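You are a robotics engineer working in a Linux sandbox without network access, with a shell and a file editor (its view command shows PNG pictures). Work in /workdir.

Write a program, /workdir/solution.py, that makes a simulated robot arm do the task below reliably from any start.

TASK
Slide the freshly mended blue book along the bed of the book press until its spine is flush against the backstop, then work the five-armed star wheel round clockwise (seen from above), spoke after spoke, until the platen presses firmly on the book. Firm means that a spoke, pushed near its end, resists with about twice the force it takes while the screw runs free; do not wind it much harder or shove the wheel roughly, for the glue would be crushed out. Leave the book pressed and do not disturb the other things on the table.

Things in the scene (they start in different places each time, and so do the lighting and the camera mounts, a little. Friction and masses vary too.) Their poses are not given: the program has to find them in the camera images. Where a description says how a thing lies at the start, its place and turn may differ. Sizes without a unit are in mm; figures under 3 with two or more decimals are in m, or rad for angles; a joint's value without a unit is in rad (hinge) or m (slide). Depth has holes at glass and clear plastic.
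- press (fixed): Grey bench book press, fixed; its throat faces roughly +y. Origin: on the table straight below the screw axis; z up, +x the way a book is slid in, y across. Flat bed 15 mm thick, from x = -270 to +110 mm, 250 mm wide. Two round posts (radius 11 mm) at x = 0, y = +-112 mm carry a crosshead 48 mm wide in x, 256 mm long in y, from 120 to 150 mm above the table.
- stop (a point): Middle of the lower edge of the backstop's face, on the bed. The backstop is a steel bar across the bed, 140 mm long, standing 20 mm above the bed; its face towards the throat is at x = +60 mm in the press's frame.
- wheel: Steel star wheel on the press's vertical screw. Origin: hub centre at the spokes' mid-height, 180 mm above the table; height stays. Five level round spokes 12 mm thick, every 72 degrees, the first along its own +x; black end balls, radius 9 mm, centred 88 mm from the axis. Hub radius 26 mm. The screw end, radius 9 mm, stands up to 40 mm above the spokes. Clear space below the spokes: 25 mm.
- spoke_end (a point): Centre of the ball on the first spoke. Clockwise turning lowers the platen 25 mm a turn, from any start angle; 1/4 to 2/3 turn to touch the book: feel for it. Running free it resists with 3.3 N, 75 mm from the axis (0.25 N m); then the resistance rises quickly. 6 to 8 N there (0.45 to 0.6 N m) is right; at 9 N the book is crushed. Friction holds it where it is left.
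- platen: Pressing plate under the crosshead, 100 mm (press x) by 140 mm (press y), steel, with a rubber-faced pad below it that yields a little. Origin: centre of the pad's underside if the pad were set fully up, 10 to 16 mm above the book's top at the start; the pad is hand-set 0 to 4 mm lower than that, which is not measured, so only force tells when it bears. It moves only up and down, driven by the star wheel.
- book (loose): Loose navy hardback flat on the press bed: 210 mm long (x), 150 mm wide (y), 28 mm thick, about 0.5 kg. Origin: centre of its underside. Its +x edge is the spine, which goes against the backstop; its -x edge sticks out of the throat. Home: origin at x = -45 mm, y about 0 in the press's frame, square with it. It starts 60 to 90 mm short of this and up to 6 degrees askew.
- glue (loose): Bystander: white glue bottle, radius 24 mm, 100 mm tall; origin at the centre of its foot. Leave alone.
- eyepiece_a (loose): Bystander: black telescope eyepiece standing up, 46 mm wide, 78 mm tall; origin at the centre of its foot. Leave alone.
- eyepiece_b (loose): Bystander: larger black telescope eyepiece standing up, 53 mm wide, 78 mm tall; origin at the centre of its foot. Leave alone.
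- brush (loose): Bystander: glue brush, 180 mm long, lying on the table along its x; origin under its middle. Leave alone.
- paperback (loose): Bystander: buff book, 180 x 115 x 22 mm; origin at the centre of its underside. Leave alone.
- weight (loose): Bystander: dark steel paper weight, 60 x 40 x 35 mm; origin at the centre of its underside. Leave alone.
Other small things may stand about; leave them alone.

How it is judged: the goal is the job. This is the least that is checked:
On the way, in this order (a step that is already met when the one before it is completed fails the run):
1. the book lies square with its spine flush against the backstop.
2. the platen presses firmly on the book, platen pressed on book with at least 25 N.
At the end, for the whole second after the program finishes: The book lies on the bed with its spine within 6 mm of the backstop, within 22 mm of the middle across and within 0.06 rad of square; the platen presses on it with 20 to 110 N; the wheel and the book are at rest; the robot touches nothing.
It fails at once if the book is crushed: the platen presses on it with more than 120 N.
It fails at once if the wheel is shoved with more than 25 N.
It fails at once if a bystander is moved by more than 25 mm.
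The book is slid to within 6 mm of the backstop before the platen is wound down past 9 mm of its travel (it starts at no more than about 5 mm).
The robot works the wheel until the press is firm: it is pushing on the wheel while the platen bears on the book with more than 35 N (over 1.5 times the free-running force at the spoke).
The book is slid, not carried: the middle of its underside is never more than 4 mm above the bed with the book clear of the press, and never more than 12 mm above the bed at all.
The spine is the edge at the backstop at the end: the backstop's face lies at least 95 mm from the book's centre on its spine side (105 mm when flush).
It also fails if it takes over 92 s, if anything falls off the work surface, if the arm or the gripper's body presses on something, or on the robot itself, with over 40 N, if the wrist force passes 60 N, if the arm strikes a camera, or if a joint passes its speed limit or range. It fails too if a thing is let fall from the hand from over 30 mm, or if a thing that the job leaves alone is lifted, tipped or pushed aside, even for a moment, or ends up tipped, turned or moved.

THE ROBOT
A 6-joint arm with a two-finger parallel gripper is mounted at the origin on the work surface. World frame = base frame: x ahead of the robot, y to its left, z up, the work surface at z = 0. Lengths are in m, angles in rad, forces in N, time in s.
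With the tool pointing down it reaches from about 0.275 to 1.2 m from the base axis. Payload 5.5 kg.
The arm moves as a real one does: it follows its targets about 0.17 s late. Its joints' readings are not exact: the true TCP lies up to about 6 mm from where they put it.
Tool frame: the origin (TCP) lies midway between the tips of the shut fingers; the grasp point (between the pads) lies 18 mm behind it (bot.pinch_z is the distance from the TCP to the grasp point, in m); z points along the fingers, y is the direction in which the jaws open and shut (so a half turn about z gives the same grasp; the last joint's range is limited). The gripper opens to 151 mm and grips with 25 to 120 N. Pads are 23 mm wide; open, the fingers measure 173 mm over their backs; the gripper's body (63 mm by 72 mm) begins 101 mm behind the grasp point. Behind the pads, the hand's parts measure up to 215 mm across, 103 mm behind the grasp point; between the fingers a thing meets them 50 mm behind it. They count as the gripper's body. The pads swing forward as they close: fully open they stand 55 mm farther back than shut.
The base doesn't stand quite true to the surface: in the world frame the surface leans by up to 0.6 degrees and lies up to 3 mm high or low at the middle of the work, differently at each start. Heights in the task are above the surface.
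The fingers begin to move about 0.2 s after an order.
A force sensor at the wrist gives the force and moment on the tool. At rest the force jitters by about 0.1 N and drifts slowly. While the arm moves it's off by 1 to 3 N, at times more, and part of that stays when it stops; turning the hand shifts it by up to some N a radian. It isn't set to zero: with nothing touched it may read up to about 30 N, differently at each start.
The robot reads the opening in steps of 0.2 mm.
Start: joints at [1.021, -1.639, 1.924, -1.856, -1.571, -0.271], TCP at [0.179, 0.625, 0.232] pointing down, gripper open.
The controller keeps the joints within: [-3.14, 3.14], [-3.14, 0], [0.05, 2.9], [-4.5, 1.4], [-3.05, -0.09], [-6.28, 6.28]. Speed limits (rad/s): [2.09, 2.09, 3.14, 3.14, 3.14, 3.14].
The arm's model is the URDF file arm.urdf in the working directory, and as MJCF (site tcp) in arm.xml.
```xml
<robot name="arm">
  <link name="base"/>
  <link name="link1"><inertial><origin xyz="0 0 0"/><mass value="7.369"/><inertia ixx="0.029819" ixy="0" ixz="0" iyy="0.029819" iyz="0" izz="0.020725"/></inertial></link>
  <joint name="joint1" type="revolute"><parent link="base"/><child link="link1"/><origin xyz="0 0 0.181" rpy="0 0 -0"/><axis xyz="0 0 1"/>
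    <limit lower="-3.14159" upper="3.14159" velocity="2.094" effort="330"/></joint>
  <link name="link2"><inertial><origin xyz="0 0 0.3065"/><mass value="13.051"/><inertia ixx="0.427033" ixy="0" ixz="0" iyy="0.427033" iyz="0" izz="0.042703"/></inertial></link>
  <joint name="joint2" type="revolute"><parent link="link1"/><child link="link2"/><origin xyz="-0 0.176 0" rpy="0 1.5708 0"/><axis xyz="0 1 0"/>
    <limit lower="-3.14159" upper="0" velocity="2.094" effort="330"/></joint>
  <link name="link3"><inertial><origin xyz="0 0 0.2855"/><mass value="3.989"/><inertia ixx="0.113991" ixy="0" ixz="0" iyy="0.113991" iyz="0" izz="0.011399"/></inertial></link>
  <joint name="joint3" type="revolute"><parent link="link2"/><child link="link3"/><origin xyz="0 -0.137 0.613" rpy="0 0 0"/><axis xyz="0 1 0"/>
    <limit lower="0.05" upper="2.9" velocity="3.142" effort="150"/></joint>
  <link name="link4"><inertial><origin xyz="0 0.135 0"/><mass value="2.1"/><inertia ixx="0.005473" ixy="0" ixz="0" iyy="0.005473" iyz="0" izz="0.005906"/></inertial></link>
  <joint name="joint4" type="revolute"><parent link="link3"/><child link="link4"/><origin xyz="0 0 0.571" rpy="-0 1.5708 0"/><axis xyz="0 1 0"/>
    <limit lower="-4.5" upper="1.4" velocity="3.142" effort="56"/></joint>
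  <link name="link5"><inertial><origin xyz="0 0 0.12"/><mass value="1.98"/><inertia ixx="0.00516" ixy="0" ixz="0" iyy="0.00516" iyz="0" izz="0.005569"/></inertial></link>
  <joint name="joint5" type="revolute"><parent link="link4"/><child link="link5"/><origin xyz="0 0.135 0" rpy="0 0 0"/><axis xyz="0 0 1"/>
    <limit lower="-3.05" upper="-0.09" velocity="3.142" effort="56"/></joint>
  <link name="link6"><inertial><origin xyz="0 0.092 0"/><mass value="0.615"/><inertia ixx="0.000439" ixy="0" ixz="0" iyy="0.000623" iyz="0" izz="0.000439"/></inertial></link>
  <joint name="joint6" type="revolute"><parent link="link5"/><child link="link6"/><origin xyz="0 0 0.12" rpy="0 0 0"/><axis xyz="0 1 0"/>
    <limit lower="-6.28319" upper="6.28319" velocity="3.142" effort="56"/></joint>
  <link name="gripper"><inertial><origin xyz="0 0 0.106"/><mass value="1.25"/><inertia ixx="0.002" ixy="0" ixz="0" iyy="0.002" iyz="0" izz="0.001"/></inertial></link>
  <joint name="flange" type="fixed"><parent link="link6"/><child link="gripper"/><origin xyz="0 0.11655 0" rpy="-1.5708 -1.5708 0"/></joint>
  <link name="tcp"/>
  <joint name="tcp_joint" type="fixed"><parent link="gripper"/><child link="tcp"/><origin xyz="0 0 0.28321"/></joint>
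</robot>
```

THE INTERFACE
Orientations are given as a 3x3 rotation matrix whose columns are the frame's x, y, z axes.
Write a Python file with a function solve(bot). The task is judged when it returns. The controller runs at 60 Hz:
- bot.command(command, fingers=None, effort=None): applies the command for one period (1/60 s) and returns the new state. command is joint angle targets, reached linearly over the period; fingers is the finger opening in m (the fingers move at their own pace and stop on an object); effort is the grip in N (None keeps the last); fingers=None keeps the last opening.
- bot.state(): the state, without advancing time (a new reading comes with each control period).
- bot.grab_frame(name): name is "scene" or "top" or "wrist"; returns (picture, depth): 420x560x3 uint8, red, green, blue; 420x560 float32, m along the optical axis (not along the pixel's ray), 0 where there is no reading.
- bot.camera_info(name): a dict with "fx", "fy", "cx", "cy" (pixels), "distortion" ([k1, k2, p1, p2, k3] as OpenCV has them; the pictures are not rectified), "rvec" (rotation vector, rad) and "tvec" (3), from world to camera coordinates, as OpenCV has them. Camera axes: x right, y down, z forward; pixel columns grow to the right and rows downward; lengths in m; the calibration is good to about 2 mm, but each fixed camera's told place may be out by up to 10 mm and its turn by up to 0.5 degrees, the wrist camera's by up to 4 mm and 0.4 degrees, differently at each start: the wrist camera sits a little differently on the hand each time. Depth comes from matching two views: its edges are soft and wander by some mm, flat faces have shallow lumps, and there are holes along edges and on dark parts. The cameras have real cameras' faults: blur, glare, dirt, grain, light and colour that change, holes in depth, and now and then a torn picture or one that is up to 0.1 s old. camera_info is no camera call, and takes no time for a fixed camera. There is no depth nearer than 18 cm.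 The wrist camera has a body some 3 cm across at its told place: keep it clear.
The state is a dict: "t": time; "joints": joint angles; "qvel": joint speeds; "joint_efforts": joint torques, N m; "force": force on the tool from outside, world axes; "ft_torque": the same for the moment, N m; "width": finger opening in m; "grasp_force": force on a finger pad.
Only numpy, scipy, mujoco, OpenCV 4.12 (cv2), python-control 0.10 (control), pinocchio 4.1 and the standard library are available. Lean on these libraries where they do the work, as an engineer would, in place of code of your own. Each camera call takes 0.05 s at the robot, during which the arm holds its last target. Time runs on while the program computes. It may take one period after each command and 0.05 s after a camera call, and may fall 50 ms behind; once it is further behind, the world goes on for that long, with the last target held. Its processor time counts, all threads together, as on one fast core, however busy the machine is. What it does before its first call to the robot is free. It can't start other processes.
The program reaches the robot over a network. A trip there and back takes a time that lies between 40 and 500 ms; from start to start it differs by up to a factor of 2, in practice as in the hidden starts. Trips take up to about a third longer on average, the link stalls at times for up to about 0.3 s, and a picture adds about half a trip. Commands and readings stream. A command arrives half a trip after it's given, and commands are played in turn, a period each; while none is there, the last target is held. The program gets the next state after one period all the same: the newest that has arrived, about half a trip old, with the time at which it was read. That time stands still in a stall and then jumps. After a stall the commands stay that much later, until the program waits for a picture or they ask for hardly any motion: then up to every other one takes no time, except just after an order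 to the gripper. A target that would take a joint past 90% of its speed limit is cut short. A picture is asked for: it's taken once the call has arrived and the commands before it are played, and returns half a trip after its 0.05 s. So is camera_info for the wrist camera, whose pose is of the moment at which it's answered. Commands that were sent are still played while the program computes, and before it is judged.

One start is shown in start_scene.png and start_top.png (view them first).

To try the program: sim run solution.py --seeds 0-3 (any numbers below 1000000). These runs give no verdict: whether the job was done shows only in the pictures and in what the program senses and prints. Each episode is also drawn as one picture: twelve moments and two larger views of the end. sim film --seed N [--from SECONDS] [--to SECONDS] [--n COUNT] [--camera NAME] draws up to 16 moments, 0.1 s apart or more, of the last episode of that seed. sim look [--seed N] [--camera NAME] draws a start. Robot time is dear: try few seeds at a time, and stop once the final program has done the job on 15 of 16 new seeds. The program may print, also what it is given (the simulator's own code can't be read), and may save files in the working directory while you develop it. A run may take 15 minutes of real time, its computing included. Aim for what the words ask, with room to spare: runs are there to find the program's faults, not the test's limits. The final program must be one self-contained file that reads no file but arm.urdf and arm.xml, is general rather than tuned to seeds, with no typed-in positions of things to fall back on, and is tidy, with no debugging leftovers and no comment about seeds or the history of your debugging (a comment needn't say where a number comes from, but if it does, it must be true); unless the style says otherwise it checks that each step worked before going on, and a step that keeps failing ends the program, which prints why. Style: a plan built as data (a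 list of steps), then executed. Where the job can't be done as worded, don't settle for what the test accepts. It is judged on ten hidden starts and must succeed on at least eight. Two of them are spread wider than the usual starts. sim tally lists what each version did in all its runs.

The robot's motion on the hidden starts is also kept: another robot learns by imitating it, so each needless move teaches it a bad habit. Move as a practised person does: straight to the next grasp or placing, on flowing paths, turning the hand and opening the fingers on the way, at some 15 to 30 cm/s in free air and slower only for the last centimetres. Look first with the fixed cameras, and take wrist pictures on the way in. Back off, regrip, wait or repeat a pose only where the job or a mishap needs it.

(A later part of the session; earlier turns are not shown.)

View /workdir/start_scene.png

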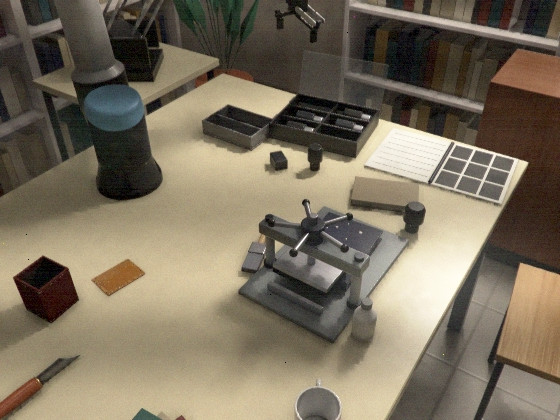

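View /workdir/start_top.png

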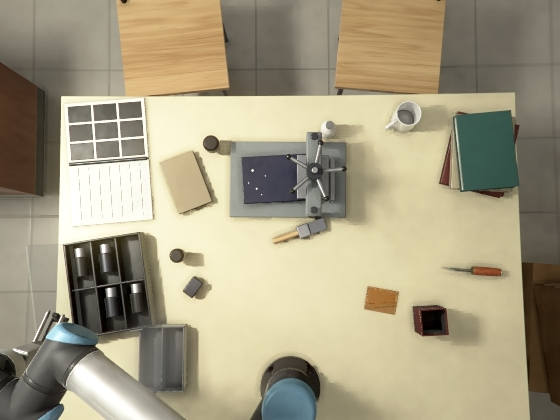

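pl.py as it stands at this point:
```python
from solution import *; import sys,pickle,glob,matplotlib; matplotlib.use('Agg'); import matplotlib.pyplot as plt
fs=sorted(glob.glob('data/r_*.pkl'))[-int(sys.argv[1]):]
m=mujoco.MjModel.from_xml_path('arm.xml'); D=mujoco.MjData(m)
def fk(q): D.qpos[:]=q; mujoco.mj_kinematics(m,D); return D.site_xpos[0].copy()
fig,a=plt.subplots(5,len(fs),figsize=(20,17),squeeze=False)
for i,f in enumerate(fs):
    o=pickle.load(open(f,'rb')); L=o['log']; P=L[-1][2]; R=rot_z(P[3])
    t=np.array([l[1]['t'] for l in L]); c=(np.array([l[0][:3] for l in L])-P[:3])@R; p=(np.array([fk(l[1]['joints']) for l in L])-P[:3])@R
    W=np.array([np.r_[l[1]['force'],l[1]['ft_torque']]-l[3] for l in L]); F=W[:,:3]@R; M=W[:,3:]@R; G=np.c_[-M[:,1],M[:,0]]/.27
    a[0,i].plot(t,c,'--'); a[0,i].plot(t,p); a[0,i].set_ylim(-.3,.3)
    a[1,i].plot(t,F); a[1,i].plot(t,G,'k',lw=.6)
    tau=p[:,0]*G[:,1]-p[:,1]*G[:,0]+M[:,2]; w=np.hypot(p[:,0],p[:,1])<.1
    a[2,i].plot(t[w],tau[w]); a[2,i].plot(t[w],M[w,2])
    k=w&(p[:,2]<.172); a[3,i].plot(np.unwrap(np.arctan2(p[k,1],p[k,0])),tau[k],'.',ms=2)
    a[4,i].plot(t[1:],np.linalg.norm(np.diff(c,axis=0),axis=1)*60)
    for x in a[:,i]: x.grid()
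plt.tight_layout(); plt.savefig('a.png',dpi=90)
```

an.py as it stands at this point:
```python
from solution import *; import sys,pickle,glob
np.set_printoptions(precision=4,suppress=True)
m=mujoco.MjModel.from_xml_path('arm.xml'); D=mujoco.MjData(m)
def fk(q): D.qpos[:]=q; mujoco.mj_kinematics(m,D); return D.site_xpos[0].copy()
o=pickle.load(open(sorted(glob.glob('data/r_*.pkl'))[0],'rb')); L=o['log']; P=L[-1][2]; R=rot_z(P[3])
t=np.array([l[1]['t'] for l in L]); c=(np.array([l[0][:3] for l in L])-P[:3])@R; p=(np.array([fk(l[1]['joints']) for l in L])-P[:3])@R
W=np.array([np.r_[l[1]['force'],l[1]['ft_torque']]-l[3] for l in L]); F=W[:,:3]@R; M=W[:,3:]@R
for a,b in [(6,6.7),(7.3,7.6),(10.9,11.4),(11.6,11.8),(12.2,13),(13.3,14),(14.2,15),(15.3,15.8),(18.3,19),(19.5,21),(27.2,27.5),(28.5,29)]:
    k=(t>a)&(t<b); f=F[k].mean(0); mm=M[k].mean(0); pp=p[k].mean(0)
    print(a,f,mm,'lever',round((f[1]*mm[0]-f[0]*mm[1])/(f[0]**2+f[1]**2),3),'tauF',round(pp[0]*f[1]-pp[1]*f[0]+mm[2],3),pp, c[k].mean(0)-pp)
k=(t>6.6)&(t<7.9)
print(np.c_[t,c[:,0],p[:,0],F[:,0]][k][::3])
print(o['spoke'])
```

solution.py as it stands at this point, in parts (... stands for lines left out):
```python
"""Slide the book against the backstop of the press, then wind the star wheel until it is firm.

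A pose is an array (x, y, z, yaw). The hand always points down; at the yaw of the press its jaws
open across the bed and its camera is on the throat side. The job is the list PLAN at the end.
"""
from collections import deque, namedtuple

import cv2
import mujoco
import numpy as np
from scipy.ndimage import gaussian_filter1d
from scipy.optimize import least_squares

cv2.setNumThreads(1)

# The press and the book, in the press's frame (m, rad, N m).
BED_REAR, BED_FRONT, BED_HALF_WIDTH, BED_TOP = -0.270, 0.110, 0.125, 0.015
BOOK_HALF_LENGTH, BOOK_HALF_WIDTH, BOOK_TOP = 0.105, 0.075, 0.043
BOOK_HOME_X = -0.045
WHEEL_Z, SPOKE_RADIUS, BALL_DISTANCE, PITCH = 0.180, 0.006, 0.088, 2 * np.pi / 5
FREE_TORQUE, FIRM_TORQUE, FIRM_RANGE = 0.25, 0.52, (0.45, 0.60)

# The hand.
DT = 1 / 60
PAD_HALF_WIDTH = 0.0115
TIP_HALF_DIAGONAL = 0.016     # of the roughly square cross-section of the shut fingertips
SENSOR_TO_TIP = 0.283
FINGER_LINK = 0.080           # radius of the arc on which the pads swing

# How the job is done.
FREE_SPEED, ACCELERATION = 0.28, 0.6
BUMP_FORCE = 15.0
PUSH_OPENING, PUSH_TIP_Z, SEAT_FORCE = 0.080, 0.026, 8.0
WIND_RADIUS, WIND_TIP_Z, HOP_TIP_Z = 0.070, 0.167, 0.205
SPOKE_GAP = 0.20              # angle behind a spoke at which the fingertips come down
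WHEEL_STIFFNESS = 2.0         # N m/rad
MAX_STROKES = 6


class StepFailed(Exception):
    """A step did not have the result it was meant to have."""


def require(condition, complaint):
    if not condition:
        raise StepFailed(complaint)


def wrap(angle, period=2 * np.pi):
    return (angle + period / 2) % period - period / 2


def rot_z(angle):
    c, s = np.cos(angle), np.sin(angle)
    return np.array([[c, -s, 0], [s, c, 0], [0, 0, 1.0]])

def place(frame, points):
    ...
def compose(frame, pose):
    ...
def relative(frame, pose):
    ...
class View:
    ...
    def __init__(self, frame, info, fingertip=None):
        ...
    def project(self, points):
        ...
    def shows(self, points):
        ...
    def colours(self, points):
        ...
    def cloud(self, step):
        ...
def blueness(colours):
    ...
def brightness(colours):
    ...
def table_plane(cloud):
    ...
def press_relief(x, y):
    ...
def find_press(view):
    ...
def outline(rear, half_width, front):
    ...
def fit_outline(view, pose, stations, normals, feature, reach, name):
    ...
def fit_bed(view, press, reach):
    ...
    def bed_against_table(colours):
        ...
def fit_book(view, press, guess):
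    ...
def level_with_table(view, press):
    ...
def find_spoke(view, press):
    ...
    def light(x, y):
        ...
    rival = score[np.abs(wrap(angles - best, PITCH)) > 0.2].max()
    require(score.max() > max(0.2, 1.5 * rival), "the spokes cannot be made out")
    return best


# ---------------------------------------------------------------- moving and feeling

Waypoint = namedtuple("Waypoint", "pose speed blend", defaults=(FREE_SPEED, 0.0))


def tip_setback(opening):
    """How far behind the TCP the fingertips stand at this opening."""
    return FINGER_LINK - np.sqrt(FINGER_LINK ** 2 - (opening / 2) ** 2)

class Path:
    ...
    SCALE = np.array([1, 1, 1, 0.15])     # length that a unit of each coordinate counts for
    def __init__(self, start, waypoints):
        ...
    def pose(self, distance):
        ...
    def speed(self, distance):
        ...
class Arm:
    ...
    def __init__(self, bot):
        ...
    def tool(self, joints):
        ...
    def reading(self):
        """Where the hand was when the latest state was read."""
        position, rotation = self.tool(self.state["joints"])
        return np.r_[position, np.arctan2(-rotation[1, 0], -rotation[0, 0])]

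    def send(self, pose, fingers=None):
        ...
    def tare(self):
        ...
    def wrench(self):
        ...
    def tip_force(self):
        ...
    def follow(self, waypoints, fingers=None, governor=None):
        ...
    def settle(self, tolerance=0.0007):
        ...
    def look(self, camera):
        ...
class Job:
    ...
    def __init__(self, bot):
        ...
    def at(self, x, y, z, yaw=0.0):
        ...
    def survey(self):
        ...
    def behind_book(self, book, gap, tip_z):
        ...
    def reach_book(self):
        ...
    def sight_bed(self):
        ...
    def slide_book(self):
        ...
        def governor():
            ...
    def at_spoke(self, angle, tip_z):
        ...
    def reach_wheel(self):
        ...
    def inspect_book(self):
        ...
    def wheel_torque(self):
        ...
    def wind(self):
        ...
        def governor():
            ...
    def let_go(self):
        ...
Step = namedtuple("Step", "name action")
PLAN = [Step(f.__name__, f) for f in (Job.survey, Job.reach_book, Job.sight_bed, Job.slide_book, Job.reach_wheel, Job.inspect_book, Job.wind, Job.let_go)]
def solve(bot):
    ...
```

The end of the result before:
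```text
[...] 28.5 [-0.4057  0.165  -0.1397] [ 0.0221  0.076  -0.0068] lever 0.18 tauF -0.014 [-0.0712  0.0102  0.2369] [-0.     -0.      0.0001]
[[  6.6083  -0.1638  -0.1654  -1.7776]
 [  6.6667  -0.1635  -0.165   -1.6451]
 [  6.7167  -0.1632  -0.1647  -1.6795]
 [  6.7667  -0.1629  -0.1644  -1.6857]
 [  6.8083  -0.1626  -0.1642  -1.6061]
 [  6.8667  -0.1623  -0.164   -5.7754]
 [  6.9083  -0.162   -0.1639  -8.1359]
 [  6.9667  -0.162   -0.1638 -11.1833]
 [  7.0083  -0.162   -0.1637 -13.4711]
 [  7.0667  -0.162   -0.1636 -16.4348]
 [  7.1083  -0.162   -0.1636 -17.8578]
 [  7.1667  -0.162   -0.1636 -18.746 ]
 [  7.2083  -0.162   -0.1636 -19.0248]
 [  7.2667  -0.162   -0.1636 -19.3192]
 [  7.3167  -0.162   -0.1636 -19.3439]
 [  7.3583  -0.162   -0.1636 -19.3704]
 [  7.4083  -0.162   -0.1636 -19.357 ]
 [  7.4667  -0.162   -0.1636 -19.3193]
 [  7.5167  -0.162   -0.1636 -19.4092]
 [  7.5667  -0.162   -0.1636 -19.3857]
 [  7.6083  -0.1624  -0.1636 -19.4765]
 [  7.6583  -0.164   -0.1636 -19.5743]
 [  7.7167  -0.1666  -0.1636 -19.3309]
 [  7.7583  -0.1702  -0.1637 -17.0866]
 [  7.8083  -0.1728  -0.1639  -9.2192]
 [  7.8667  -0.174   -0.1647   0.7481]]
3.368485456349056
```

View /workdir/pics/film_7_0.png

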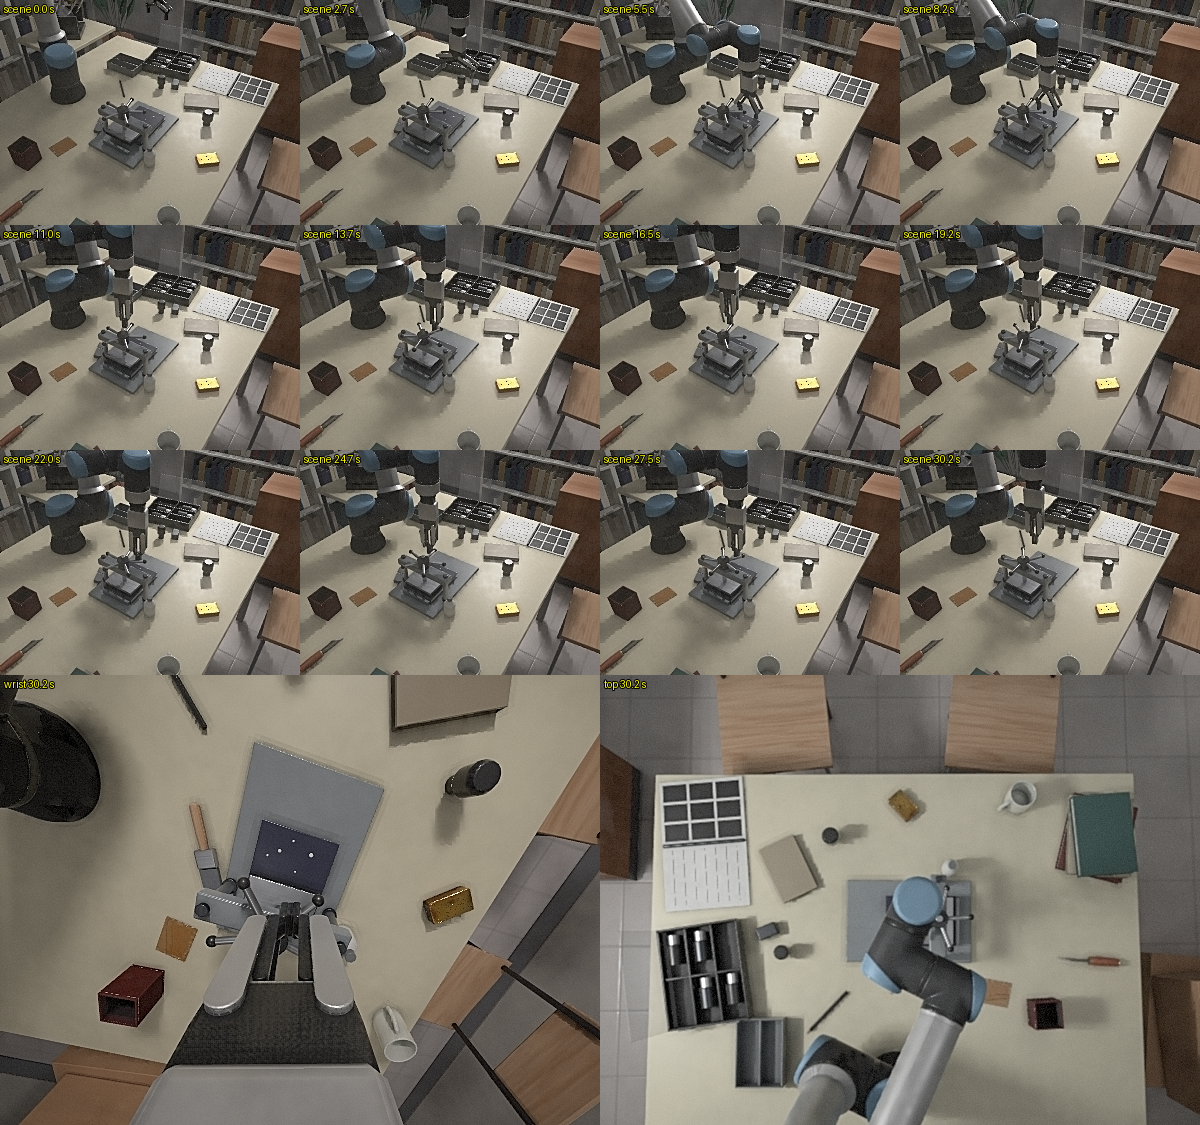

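```bash
cd /workdir; python3 - <<'E'
s=open('solution.py').read()
a=s.index("# The press and the book, in"); b=s.index("class StepFailed")
s=s[:a]+'''# The press and the book, in the press's frame (m, rad, N m).
BED_REAR, BED_FRONT, BED_HALF_WIDTH, BED_TOP = -0.270, 0.110, 0.125, 0.015
BOOK_HALF_LENGTH, BOOK_HALF_WIDTH, BOOK_TOP = 0.105, 0.075, 0.043
BOOK_HOME = np.array([-0.045, 0, 0, 0])
BOOK_START = np.array([-0.120, 0, 0, 0])      # middle of the range in which its edges are sought
WHEEL_Z, SPOKE_RADIUS, BALL_DISTANCE, PITCH = 0.180, 0.006, 0.088, 2 * np.pi / 5
FREE_TORQUE, FIRM_RANGE = 0.25, (0.45, 0.60)

# The hand.
DT = 1 / 60
PAD_HALF_WIDTH = 0.0115
TIP_HALF_DIAGONAL = 0.016     # of the roughly square cross-section of the shut fingertips
FINGER_LINK = 0.080           # radius of the arc on which the pads swing
TIP_LEVER = 0.372             # wrist moment per newton of level force on the fingertips

# Moving.
FREE_SPEED, ACCELERATION, CORNER_ACCELERATION = 0.28, 0.6, 0.9
BUMP_FORCE = 35.0

# Sliding the book.
PUSH_OPENING, PUSH_TIP_Z, LOOK_TIP_Z = 0.080, 0.026, 0.17
SEAT_FORCE = 8.0              # well above the book's sliding friction
SEAT_DOUBT = 0.009            # how far the backstop may be from where it was seen
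SEAT_LEAD = 0.0018            # the arm gives about 1 mm per 12 N, so this bounds the force

# Winding the wheel.
WIND_RADIUS, WIND_TIP_Z, HOP_TIP_Z = 0.070, 0.167, 0.204
SPOKE_GAP = 0.26              # angle behind a spoke at which the fingertips come down
FOLLOW_THROUGH = 0.7          # extra angle allowed on the spoke with which the platen starts to bear
FIRM_TORQUE = 0.515
WHEEL_STIFFNESS = 0.8         # N m/rad with the platen bearing, taken on the stiff side
MAX_STROKES = 6


'''+s[b:]
a=s.index("Waypoint = namedtuple")
s=s[:a]+'''# Speed, fingers and governor apply to the leg that leads to the pose; blend rounds the corner there.
# A governor is called every period and returns a speed limit, or None to stop the move.
Waypoint = namedtuple("Waypoint", "pose speed blend fingers governor", defaults=(FREE_SPEED, 0.0, None, None))


def tip_setback(opening):
    """How far behind the TCP the fingertips stand at this opening."""
    return FINGER_LINK - np.sqrt(FINGER_LINK ** 2 - (opening / 2) ** 2)


class Path:
    """Straight legs with rounded corners, measured by the distance along them."""
    SCALE = np.array([1, 1, 1, 0.15])     # length that a unit of each coordinate counts for

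    def __init__(self, start, waypoints):
        corners = np.array([start] + [waypoint.pose for waypoint in waypoints] + [waypoints[-1].pose])
        legs = np.diff(corners, axis=0)
        lengths = np.linalg.norm(legs * self.SCALE, axis=1) + 1e-9
        t = np.linspace(0, 1, 13)[1:, None]
        poses, owners = [start], [0]
        for i, waypoint in enumerate(waypoints):
            corner = corners[i + 1]
            entry = corner - legs[i] * min(waypoint.blend / lengths[i], 0.5)
            leave = corner + legs[i + 1] * min(waypoint.blend / lengths[i + 1], 0.5)
            poses += [entry, *((1 - t) ** 2 * entry + 2 * t * (1 - t) * corner + t ** 2 * leave)]
            owners += [i] * (len(t) + 1)
        moved = np.r_[True, np.linalg.norm(np.diff(poses, axis=0) * self.SCALE, axis=1) > 1e-7]
        self.poses = np.array(poses)[moved]
        self.waypoints = [waypoints[i] for i in np.array(owners)[moved]]
        steps = np.diff(self.poses, axis=0) * self.SCALE
        spans = np.linalg.norm(steps, axis=1)
        self.distances = np.r_[0, np.cumsum(spans)]
        self.length = self.distances[-1]

        # The speed at each point, from which every later limit and the final stop can be met.
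        turning = np.linalg.norm(np.diff(steps / spans[:, None], axis=0), axis=1) + 1e-9
        cornering = CORNER_ACCELERATION * np.minimum(spans[1:], spans[:-1]) / turning
        leaving = np.array([waypoint.speed for waypoint in self.waypoints[1:]] + [0]) ** 2
        leaving[1:-1] = np.minimum(leaving[1:-1], cornering)
        braking = 2 * ACCELERATION * self.distances
        self.squared_speeds = np.minimum.accumulate((leaving + braking)[::-1])[::-1] - braking

    def pose(self, distance):
        return np.array([np.interp(distance, self.distances, column) for column in self.poses.T])

    def leg(self, distance):
        """The waypoint being made for and the speed allowed at this distance."""
        i = np.searchsorted(self.distances, distance, side="right")
        squared = self.squared_speeds[i] + 2 * ACCELERATION * (self.distances[i] - distance)
        return self.waypoints[i], min(self.waypoints[i].speed, np.sqrt(max(squared, 1e-6)))


class Arm:
    """Streams hand poses to the robot and keeps the latest readings."""
    TARE_READINGS = 8

    def __init__(self, bot):
        self.bot = bot
        self.model = mujoco.MjModel.from_xml_path("arm.xml")
        self.data = mujoco.MjData(self.model)
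        self.state = bot.state()
        self.joints = np.array(self.state["joints"])
        self.target = self.reading()
        self.trail = deque(maxlen=40)
        self.zero = np.r_[self.state["force"], self.state["ft_torque"]]
        self.wrenches = deque([self.zero], maxlen=5)
        self.at_rest = []

    def tool(self, joints):
        self.data.qpos[:] = joints
        mujoco.mj_kinematics(self.model, self.data)
        return self.data.site_xpos[0].copy(), self.data.site_xmat[0].reshape(3, 3).copy()

    def reading(self):
        """Where the hand was when the latest state was read."""
        position, rotation = self.tool(self.state["joints"])
        yaw = np.arctan2(rotation[0, 0], -rotation[1, 0]) - np.pi / 2
        return np.r_[position, yaw]

    def send(self, pose, fingers=None):
        wanted = rot_z(pose[3]) @ np.diag([-1.0, 1.0, -1.0])
        jacobian = np.zeros((6, 6))
        for _ in range(2):
            position, rotation = self.tool(self.joints)
            mujoco.mj_comPos(self.model, self.data)
            mujoco.mj_jacSite(self.model, self.data, jacobian[:3], jacobian[3:], 0)
            error = np.r_[pose[:3] - position, cv2.Rodrigues(wanted @ rotation.T)[0].ravel()]
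            self.joints = self.joints + np.linalg.solve(jacobian, error)
        self.target = pose
        self.trail.append(pose)
        self.state = self.bot.command(self.joints, fingers)
        self.wrenches.append(np.r_[self.state["force"], self.state["ft_torque"]])
        if len(self.at_rest) < self.TARE_READINGS:
            self.at_rest.append(self.wrenches[-1])
            self.zero = np.mean(self.at_rest, axis=0)

    def tare(self):
        """Zero the sensor on the next few readings, which come in before the resting arm has set off."""
        self.at_rest = []

    def wrench(self):
        return np.median(self.wrenches, axis=0) - self.zero

    def tip_force(self):
        """Level force on the fingertips, from the wrist's moment, which is much steadier than its force."""
        moment = self.wrench()[3:]
        return np.array([-moment[1], moment[0], 0]) / TIP_LEVER

    def follow(self, waypoints):
        """Move through the waypoints. Returns whether a governor stopped the move."""
        path, distance, speed = Path(self.target, waypoints), 0.0, 0.0
        while distance < path.length:
            waypoint, allowed = path.leg(distance)
            limit = waypoint.governor() if waypoint.governor else allowed
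            if limit is None:
                return True
            speed = max(0.0, min(speed + ACCELERATION * DT, allowed, limit))
            distance = min(distance + speed * DT, path.length)
            self.send(path.pose(distance), waypoint.fingers)
            require(self.state["t"] < TIME_LIMIT, "time has run out")
            if np.linalg.norm(self.wrench()[:3]) > BUMP_FORCE:
                for pose in list(self.trail)[::-1]:
                    self.send(pose)
                raise StepFailed("the hand ran into something")
        return False

    def settle(self, tolerance):
        """Hold the target until the arm has caught up with it."""
        for _ in range(120):
            self.send(self.target)
            if np.linalg.norm((self.reading() - self.target)[:3]) < tolerance:
                return
        raise StepFailed("the arm does not reach its target")

    def look(self, camera):
        frame, info = self.bot.grab_frame(camera), self.bot.camera_info(camera)
        fingertip = place(self.target, [-PAD_HALF_WIDTH, 0, tip_setback(self.state["width"])])
        return View(frame, info, fingertip if camera == "wrist" else None)


# ---------------------------------------------------------------- the job

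class Job:
    """What is known of the scene, and the steps that act on it."""

    def __init__(self, bot):
        self.arm = Arm(bot)
        self.press = None           # pose in the world
        self.book = None            # pose in the press's frame
        self.spoke = None           # angle, in the press's frame, at which each stroke meets its spoke
        self.torques = []           # felt during the present stroke
        self.free_torque = FREE_TORQUE
        self.load = FREE_TORQUE     # torque that the wheel was last felt to need

    def survey(self):
        view = self.arm.look("top")
        self.press = fit_bed(view, find_press(view), 0.022)
        self.book = fit_book(view, self.press, BOOK_START)
        throat_side = np.pi + PITCH / 2
        self.spoke = throat_side + wrap(find_spoke(view, self.press) - throat_side, PITCH)

    def sight_press(self, doubt):
        """Correct the pose of the press from a wrist picture, which is returned."""
        view = self.arm.look("wrist")
        press = fit_bed(view, level_with_table(view, self.press), doubt)
        change = relative(self.press, press)
        require(np.abs(change[:3]).max() < doubt and abs(change[3]) < 0.04,
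                "the bed is not where it was seen before")
        self.press = press
        self.arm.tare()
        return view

    # The book is pushed with the fingers parted, so that two points of contact keep it square.

    def behind_book(self, book, gap, tip_z):
        """Hand pose with the parted fingers square behind the book's rear edge."""
        offset = np.array([-BOOK_HALF_LENGTH - PAD_HALF_WIDTH - gap, 0, tip_z - tip_setback(PUSH_OPENING), 0])
        return compose(self.press, compose(book, offset))

    def reach_book(self):
        here, over = self.arm.target, self.behind_book(self.book, 0.018, LOOK_TIP_Z)
        level = here + (over - here) * [0.7, 0.7, 0, 0.7]
        self.arm.follow([Waypoint(level, blend=0.2), Waypoint(over)])
        self.arm.settle(0.002)

    def sight_bed(self):
        self.sight_press(0.035)

    def slide_book(self):
        arm, forward = self.arm, rot_z(self.press[3])[:, 0]
        seated = self.behind_book(BOOK_HOME, 0, PUSH_TIP_Z)

        def until_seated():
            """Near the backstop, keep the target only just ahead of the latest reading."""
            if -arm.tip_force() @ forward > SEAT_FORCE:
                return None
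            reach = max((arm.reading() - seated)[:3] @ forward + SEAT_LEAD, -SEAT_DOUBT)
            return 20 * (reach - (arm.target - seated)[:3] @ forward)

        felt = arm.follow([
            Waypoint(self.behind_book(self.book, 0.018, BOOK_TOP + 0.015), 0.22, 0.01, PUSH_OPENING),
            Waypoint(self.behind_book(self.book, 0.018, PUSH_TIP_Z), 0.10, 0.010),
            Waypoint(self.behind_book(self.book, -0.003, PUSH_TIP_Z), 0.04, 0.002),
            Waypoint(self.behind_book(BOOK_HOME, SEAT_DOUBT, PUSH_TIP_Z), 0.07, 0.002, governor=until_seated),
            Waypoint(self.behind_book(BOOK_HOME, -0.015, PUSH_TIP_Z), 0.012, governor=until_seated)])
        short = (seated - arm.target)[:3] @ forward
        self.book = BOOK_HOME - [max(short, 0), 0, 0, 0]
        require(felt, "the backstop was not felt")
        require(short < 0.012, f"the book stuck {short * 1000:.0f} mm short of the backstop")

    def off_book(self):
        """Waypoints that draw the fingers back from the book and start them upwards."""
        back = compose(self.arm.target, np.array([-0.012, 0, 0, 0]))
        return [Waypoint(back, 0.08, 0.006), Waypoint(back + [0, 0, 0.04, 0], blend=0.01)]

    def leave_book(self):
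        self.arm.follow(self.off_book())

    def sight_book(self):
        view = self.sight_press(0.012)
        self.book = fit_book(view, self.press, self.book)

    def confirm_book(self):
        short, across, _, skew = BOOK_HOME - self.book
        require(short < 0.005 and abs(across) < 0.020 and abs(skew) < 0.05,
                f"it lies {short * 1000:.0f} mm short, {across * 1000:.0f} mm aside and {skew:.2f} rad askew")

    # Each spoke in turn is pushed through the same fifth of a turn with one corner of the shut fingertips.

    def at_spoke(self, angle, tip_z):
        """Hand pose against a spoke at this angle. The hand turns only when it follows through."""
        heading = self.spoke - PITCH / 2 + 0.03
        turn = min(0, angle - (self.spoke - PITCH))
        corner = rot_z(angle) @ [WIND_RADIUS, SPOKE_RADIUS, tip_z]
        centre = corner + rot_z(heading + turn) @ [0, TIP_HALF_DIAGONAL, 0]
        return compose(self.press, np.r_[centre, wrap(heading + np.pi / 4, np.pi / 2) + turn])

    def bearing(self, pose):
        """Angle of a hand pose about the screw, which falls as the wheel is wound."""
        x, y = relative(self.press, pose)[:2]
        return np.arctan2(y, x) % (2 * np.pi)

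    def reach_wheel(self):
        route = self.off_book()
        over = self.at_spoke(self.spoke + SPOKE_GAP, HOP_TIP_Z + 0.01)
        risen = compose(route[-1].pose, np.array([0.02, 0, over[2] - route[-1].pose[2], 0]))
        self.arm.follow(route + [Waypoint(risen, blend=0.05, fingers=0.0), Waypoint(over)])
        self.arm.settle(0.002)
        require(self.arm.state["width"] < 0.004, "the fingers did not shut")

    def wheel_torque(self):
        """Torque with which the wheel resists being turned clockwise."""
        lever = self.arm.reading()[:3] - self.press[:3]
        return np.cross(lever, self.arm.tip_force())[2] + self.arm.wrench()[5]

    def until_firm(self):
        """Keep the target no farther ahead of the latest reading than would just make the press firm."""
        reading, target = self.bearing(self.arm.reading()), self.bearing(self.arm.target)
        self.torques.append(self.wheel_torque())
        torque = np.median(self.torques[-7:])
        if torque > FIRM_TORQUE - 0.02:
            return None
        if torque > FREE_TORQUE / 2:
            self.load = torque
        lead = (FIRM_TORQUE - self.load) / WHEEL_STIFFNESS
        speed = 8 * WIND_RADIUS * (lead - (reading - target))
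        if self.load > self.free_torque + 0.07:
            return speed
        left = WIND_RADIUS * (target - self.bearing(self.at_spoke(self.spoke - PITCH, WIND_TIP_Z)))
        return min(speed, np.sqrt(2 * ACCELERATION * left)) if left > 0.0002 else None

    def stroke(self, hop):
        """Come down behind a spoke, hopping back from the last one if asked to, and push it on."""
        start, end = self.spoke + SPOKE_GAP, self.spoke - PITCH
        route = [Waypoint(self.at_spoke(end + 0.16, WIND_TIP_Z), 0.15, 0.01),
                 Waypoint(self.at_spoke(end + 0.30, HOP_TIP_Z), 0.20, 0.02),
                 Waypoint(self.at_spoke(start, HOP_TIP_Z), 0.20, 0.018)] if hop else []
        route += [Waypoint(self.at_spoke(start, WIND_TIP_Z), 0.12, 0.008)]
        route += [Waypoint(self.at_spoke(angle, WIND_TIP_Z), 0.08 if i else 0.04, 0.01, governor=self.until_firm)
                  for i, angle in enumerate(np.linspace(self.spoke, end - FOLLOW_THROUGH, 14))]
        self.torques = []
        self.arm.follow(route)

    def wind(self):
        for count in range(MAX_STROKES):
            self.stroke(hop=count > 0)
            torque = np.median(self.torques[-7:])
            require(torque > FREE_TORQUE / 2, "the fingers missed the spoke")
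            if torque > FIRM_TORQUE - 0.02:
                return
            require(torque < self.free_torque + 0.15, "the wheel stiffens but does not become firm")
            if count == 0:
                self.free_torque = np.median([felt for felt in self.torques if felt > FREE_TORQUE / 2])
        raise StepFailed(f"the wheel still runs free after {MAX_STROKES} spokes")

    def confirm_firm(self):
        torques = []
        for _ in range(20):
            self.arm.send(self.arm.target)
            torques.append(self.wheel_torque())
        self.load = np.median(torques[-10:])
        require(FIRM_RANGE[0] < self.load < FIRM_RANGE[1], f"the wheel resists with {self.load:.2f} N m")

    def leave_wheel(self):
        here = relative(self.press, self.arm.target)
        back = compose(self.press, np.r_[rot_z(0.16) @ here[:3], here[3]])
        self.arm.follow([Waypoint(back, 0.06, 0.006), Waypoint(back + [0, 0, 0.06, 0])])
        self.arm.settle(0.003)
        require(np.linalg.norm(self.arm.tip_force()) < 2, "the fingers still touch something")


# An action raises StepFailed when its check fails. Its recover action then gets the hand clear and,
# while tries remain, the plan resumes at the step whose action is resume (by default the same step).
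Step = namedtuple("Step", "name action tries recover resume", defaults=(1, None, None))

PLAN = [
    Step("find the press, the book and the spokes", Job.survey, tries=4),
    Step("reach over the book", Job.reach_book),
    Step("sight the bed", Job.sight_bed, tries=4),
    Step("slide the book to the backstop", Job.slide_book, tries=2, recover=Job.leave_book),
    Step("reach over the wheel", Job.reach_wheel),
    Step("sight the book", Job.sight_book, tries=4),
    Step("confirm that the book is home", Job.confirm_book, tries=2, resume=Job.reach_book),
    Step("wind the wheel, spoke after spoke", Job.wind, recover=Job.leave_wheel),
    Step("confirm that the press is firm", Job.confirm_firm, recover=Job.leave_wheel),
    Step("let go of the wheel", Job.leave_wheel),
]


def solve(bot):
    job, failures, index = Job(bot), Counter(), 0
    actions = [step.action for step in PLAN]
    while index < len(PLAN):
        step = PLAN[index]
        try:
            step.action(job)
            index += 1
        except StepFailed as failure:
            print(f"Failed to {step.name}: {failure}.")
            failures[index] += 1
            try:
                if step.recover:
                    step.recover(job)
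                require(failures[index] < step.tries, "no tries are left")
            except StepFailed as reason:
                print(f"Stopping: {reason}.")
                return
            index = actions.index(step.resume or step.action)
    print(f"Done: the book is home and the wheel resists with {job.load:.2f} N m "
          f"({job.free_torque:.2f} N m running free).")
'''
s=s.replace("import deque, namedtuple","import Counter, deque, namedtuple").replace("BUMP_FORCE = 35.0\n","BUMP_FORCE = 35.0\nTIME_LIMIT = 88.0\n")
open('solution.py','w').write(s)
E
cat >> tail.py <<'E'
        j=_J[0]; print('book',j.book.round(4),'spoke',round(j.spoke,3),'press',j.press.round(3))
E
sed -i 's#/\.27$#/.372#' pl.py
cat solution.py tail.py > dev.py; sim run dev.py --seeds 1-2; python3 pl.py 2
```

View /workdir/a.png

```text
seed 1: ran (20.93 s, 0.08 s of it while the program computed)
  peaks (forces smoothed over 0.04 s; joint_speed as a share of its limit): {'wrist_N': 21.74, 'joint_speed': 0.9}
  printed:
    Done: the book is home and the wheel resists with 0.53 N m (0.27 N m running free).
    data/r_1799215658241.pkl
    book [-0.0462  0.0002  0.     -0.0049] spoke 4.346 press [ 0.555 -0.207  0.006 -1.328]
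seed 2: ran (21.21 s, 0.08 s of it while the program computed)
  peaks (forces smoothed over 0.04 s; joint_speed as a share of its limit): {'wrist_N': 14.62, 'joint_speed': 0.9}
  printed:
    Done: the book is home and the wheel resists with 0.52 N m (0.24 N m running free).
    data/r_1799215656128.pkl
    book [-0.0435 -0.0013  0.     -0.0071] spoke 3.421 press [ 0.53  -0.179  0.005 -1.796]
seed 1 drawn, picture: /workdir/pics/film_9_1.png
seed 2 drawn, picture: /workdir/pics/film_9_2.png
2 run
```

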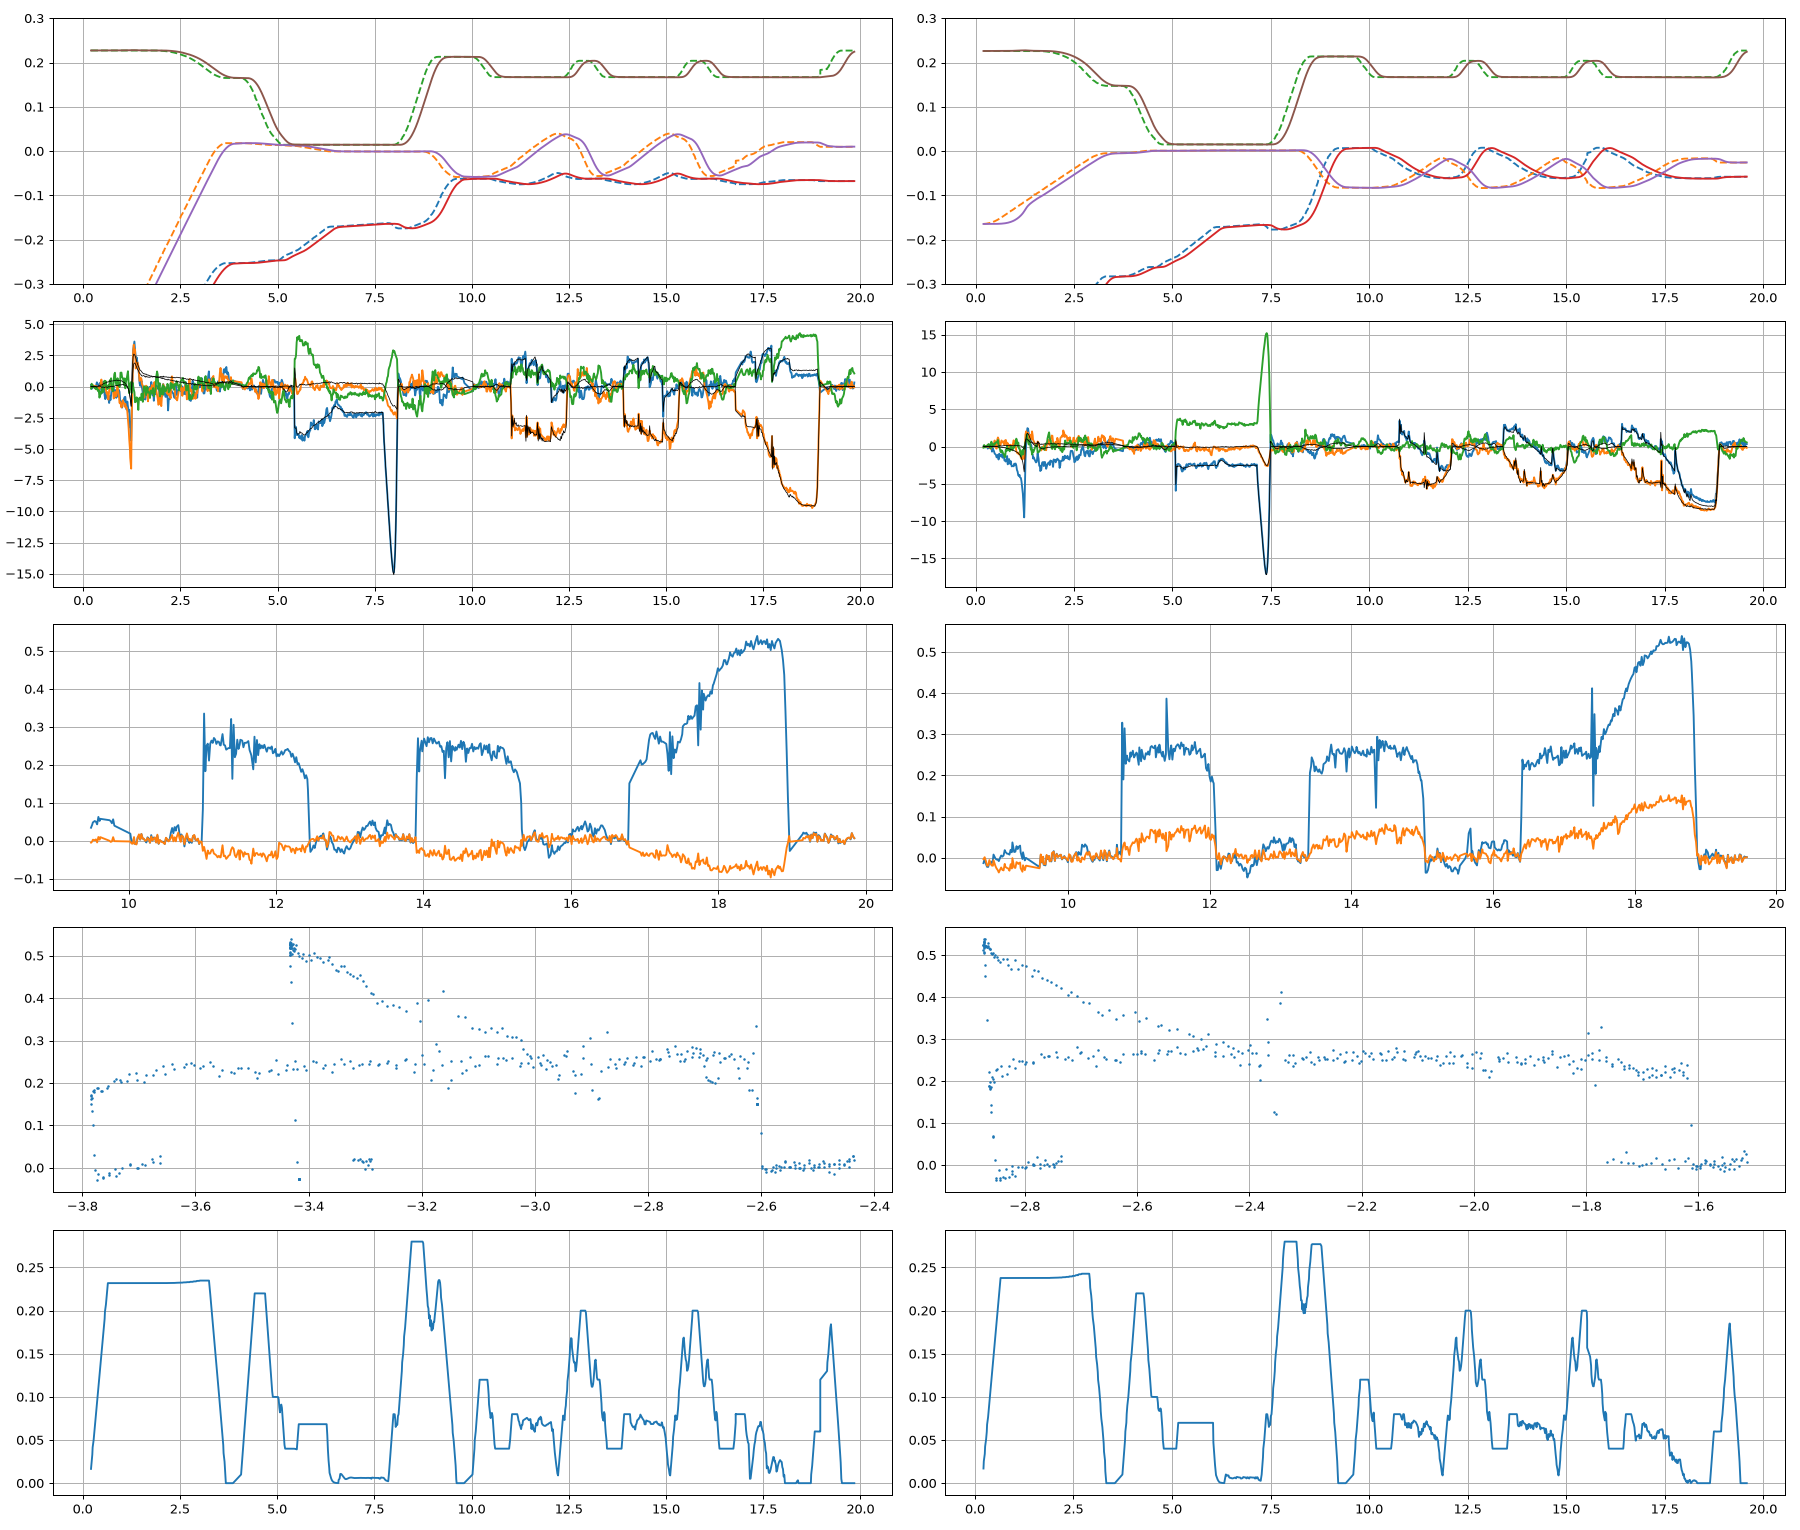

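```bash
cd /workdir; python3 - <<'E'
s=open('solution.py').read()
s=s.replace('''        yaw = np.arctan2(rotation[0, 0], -rotation[1, 0]) - np.pi / 2
        return np.r_[position, yaw]''','''        return np.r_[position, np.arctan2(-rotation[1, 0], -rotation[0, 0])]''')
open('solution.py','w').write(s)
E
sim film --seed 1 --from 5.2 --to 7.4 --n 2 --camera scene; sim film --seed 1 --from 5.2 --to 7.4 --n 2 --camera wrist;  ls -t pics | head
cat > t5.py <<'E'
from solution import *; import sys,pickle,glob,matplotlib; matplotlib.use('Agg'); import matplotlib.pyplot as plt
np.set_printoptions(precision=4,suppress=True)
fig,a=plt.subplots(3,3,figsize=(20,15))
for i,f in enumerate(sorted(glob.glob('data/r_*.pkl'))):
    o=pickle.load(open(f,'rb')); P=o['log'][-1][2]
    for j,(n,fr,c,tg,press,book,st) in enumerate(o['frames'][1:]):
        v=View(fr,c); cl=v.cloud(1); l=(cl-P[:3])@rot_z(P[3]); print(n,press,st['width'])
        k=(abs(l[:,1])<.06)&(l[:,0]>-.4)&(l[:,0]<0)&(l[:,2]<.06); a[i,j].plot(l[k,0],l[k,2],'.',ms=1); a[i,j].grid()
        if j==1:
            h=(cl-tg[:3])@rot_z(tg[3]); k=(np.abs(h[:,:2])<.04).all(1)&(abs(h[:,2])<.06); a[i,2].plot(h[k,0],h[k,2],'.'); a[i,2].grid(); a[i,2].axis('equal')
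plt.tight_layout(); plt.savefig('a.png',dpi=80)
E
python3 t5.py
```

View /workdir/a.png

```text
picture: /workdir/pics/part_0_1.png
picture: /workdir/pics/part_1_1.png
part_1_1.png
part_0_1.png
film_9_2.png
film_9_1.png
film_7_0.png
film_6_5.png
film_6_4.png
wrist [ 0.4905 -0.1168  0.0085 -1.5889] 0.15088
wrist [ 0.4886 -0.1227  0.0069 -1.5807] 0.0
wrist [ 0.5338 -0.1742  0.0106 -1.8043] 0.15088
wrist [ 0.5272 -0.179   0.0037 -1.8093] 0.0
wrist [ 0.5458 -0.187  -0.006  -1.3273] 0.15088
wrist [ 0.5553 -0.2066  0.0057 -1.3321] 0.0
```

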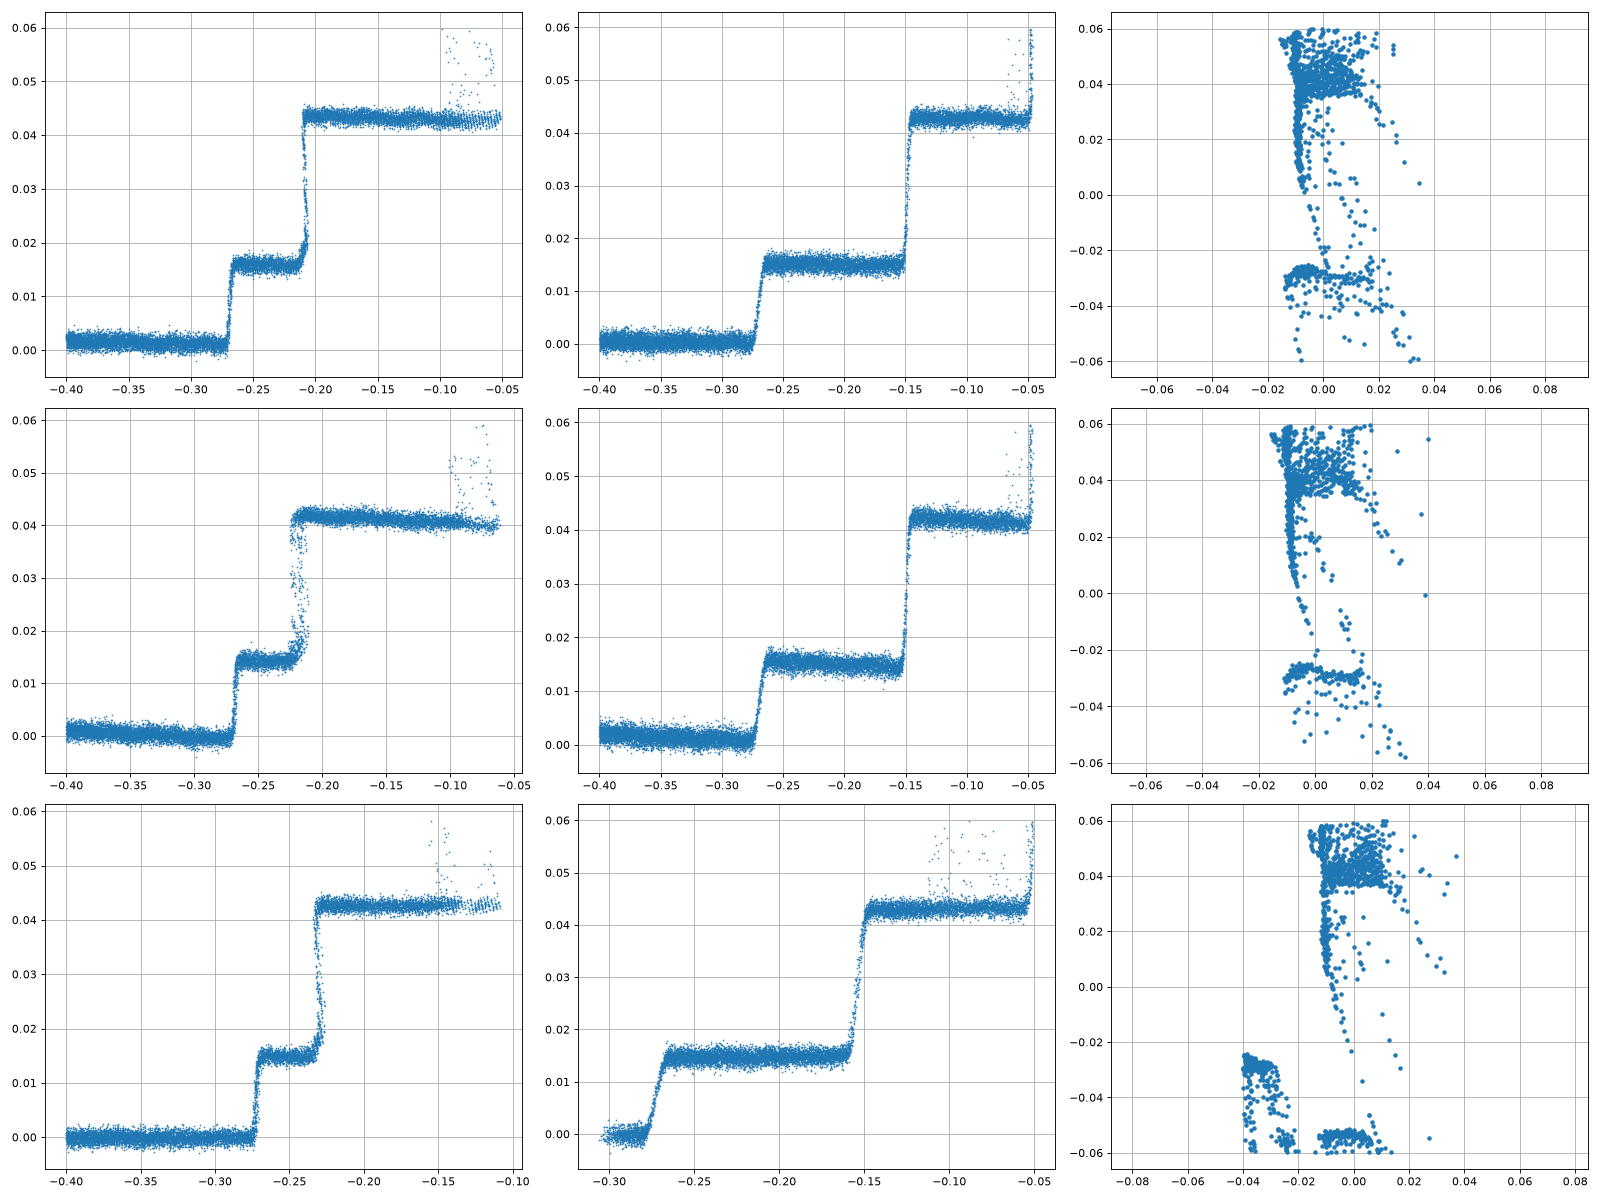

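View /workdir/pics/part_0_1.png

View /workdir/pics/part_1_1.png

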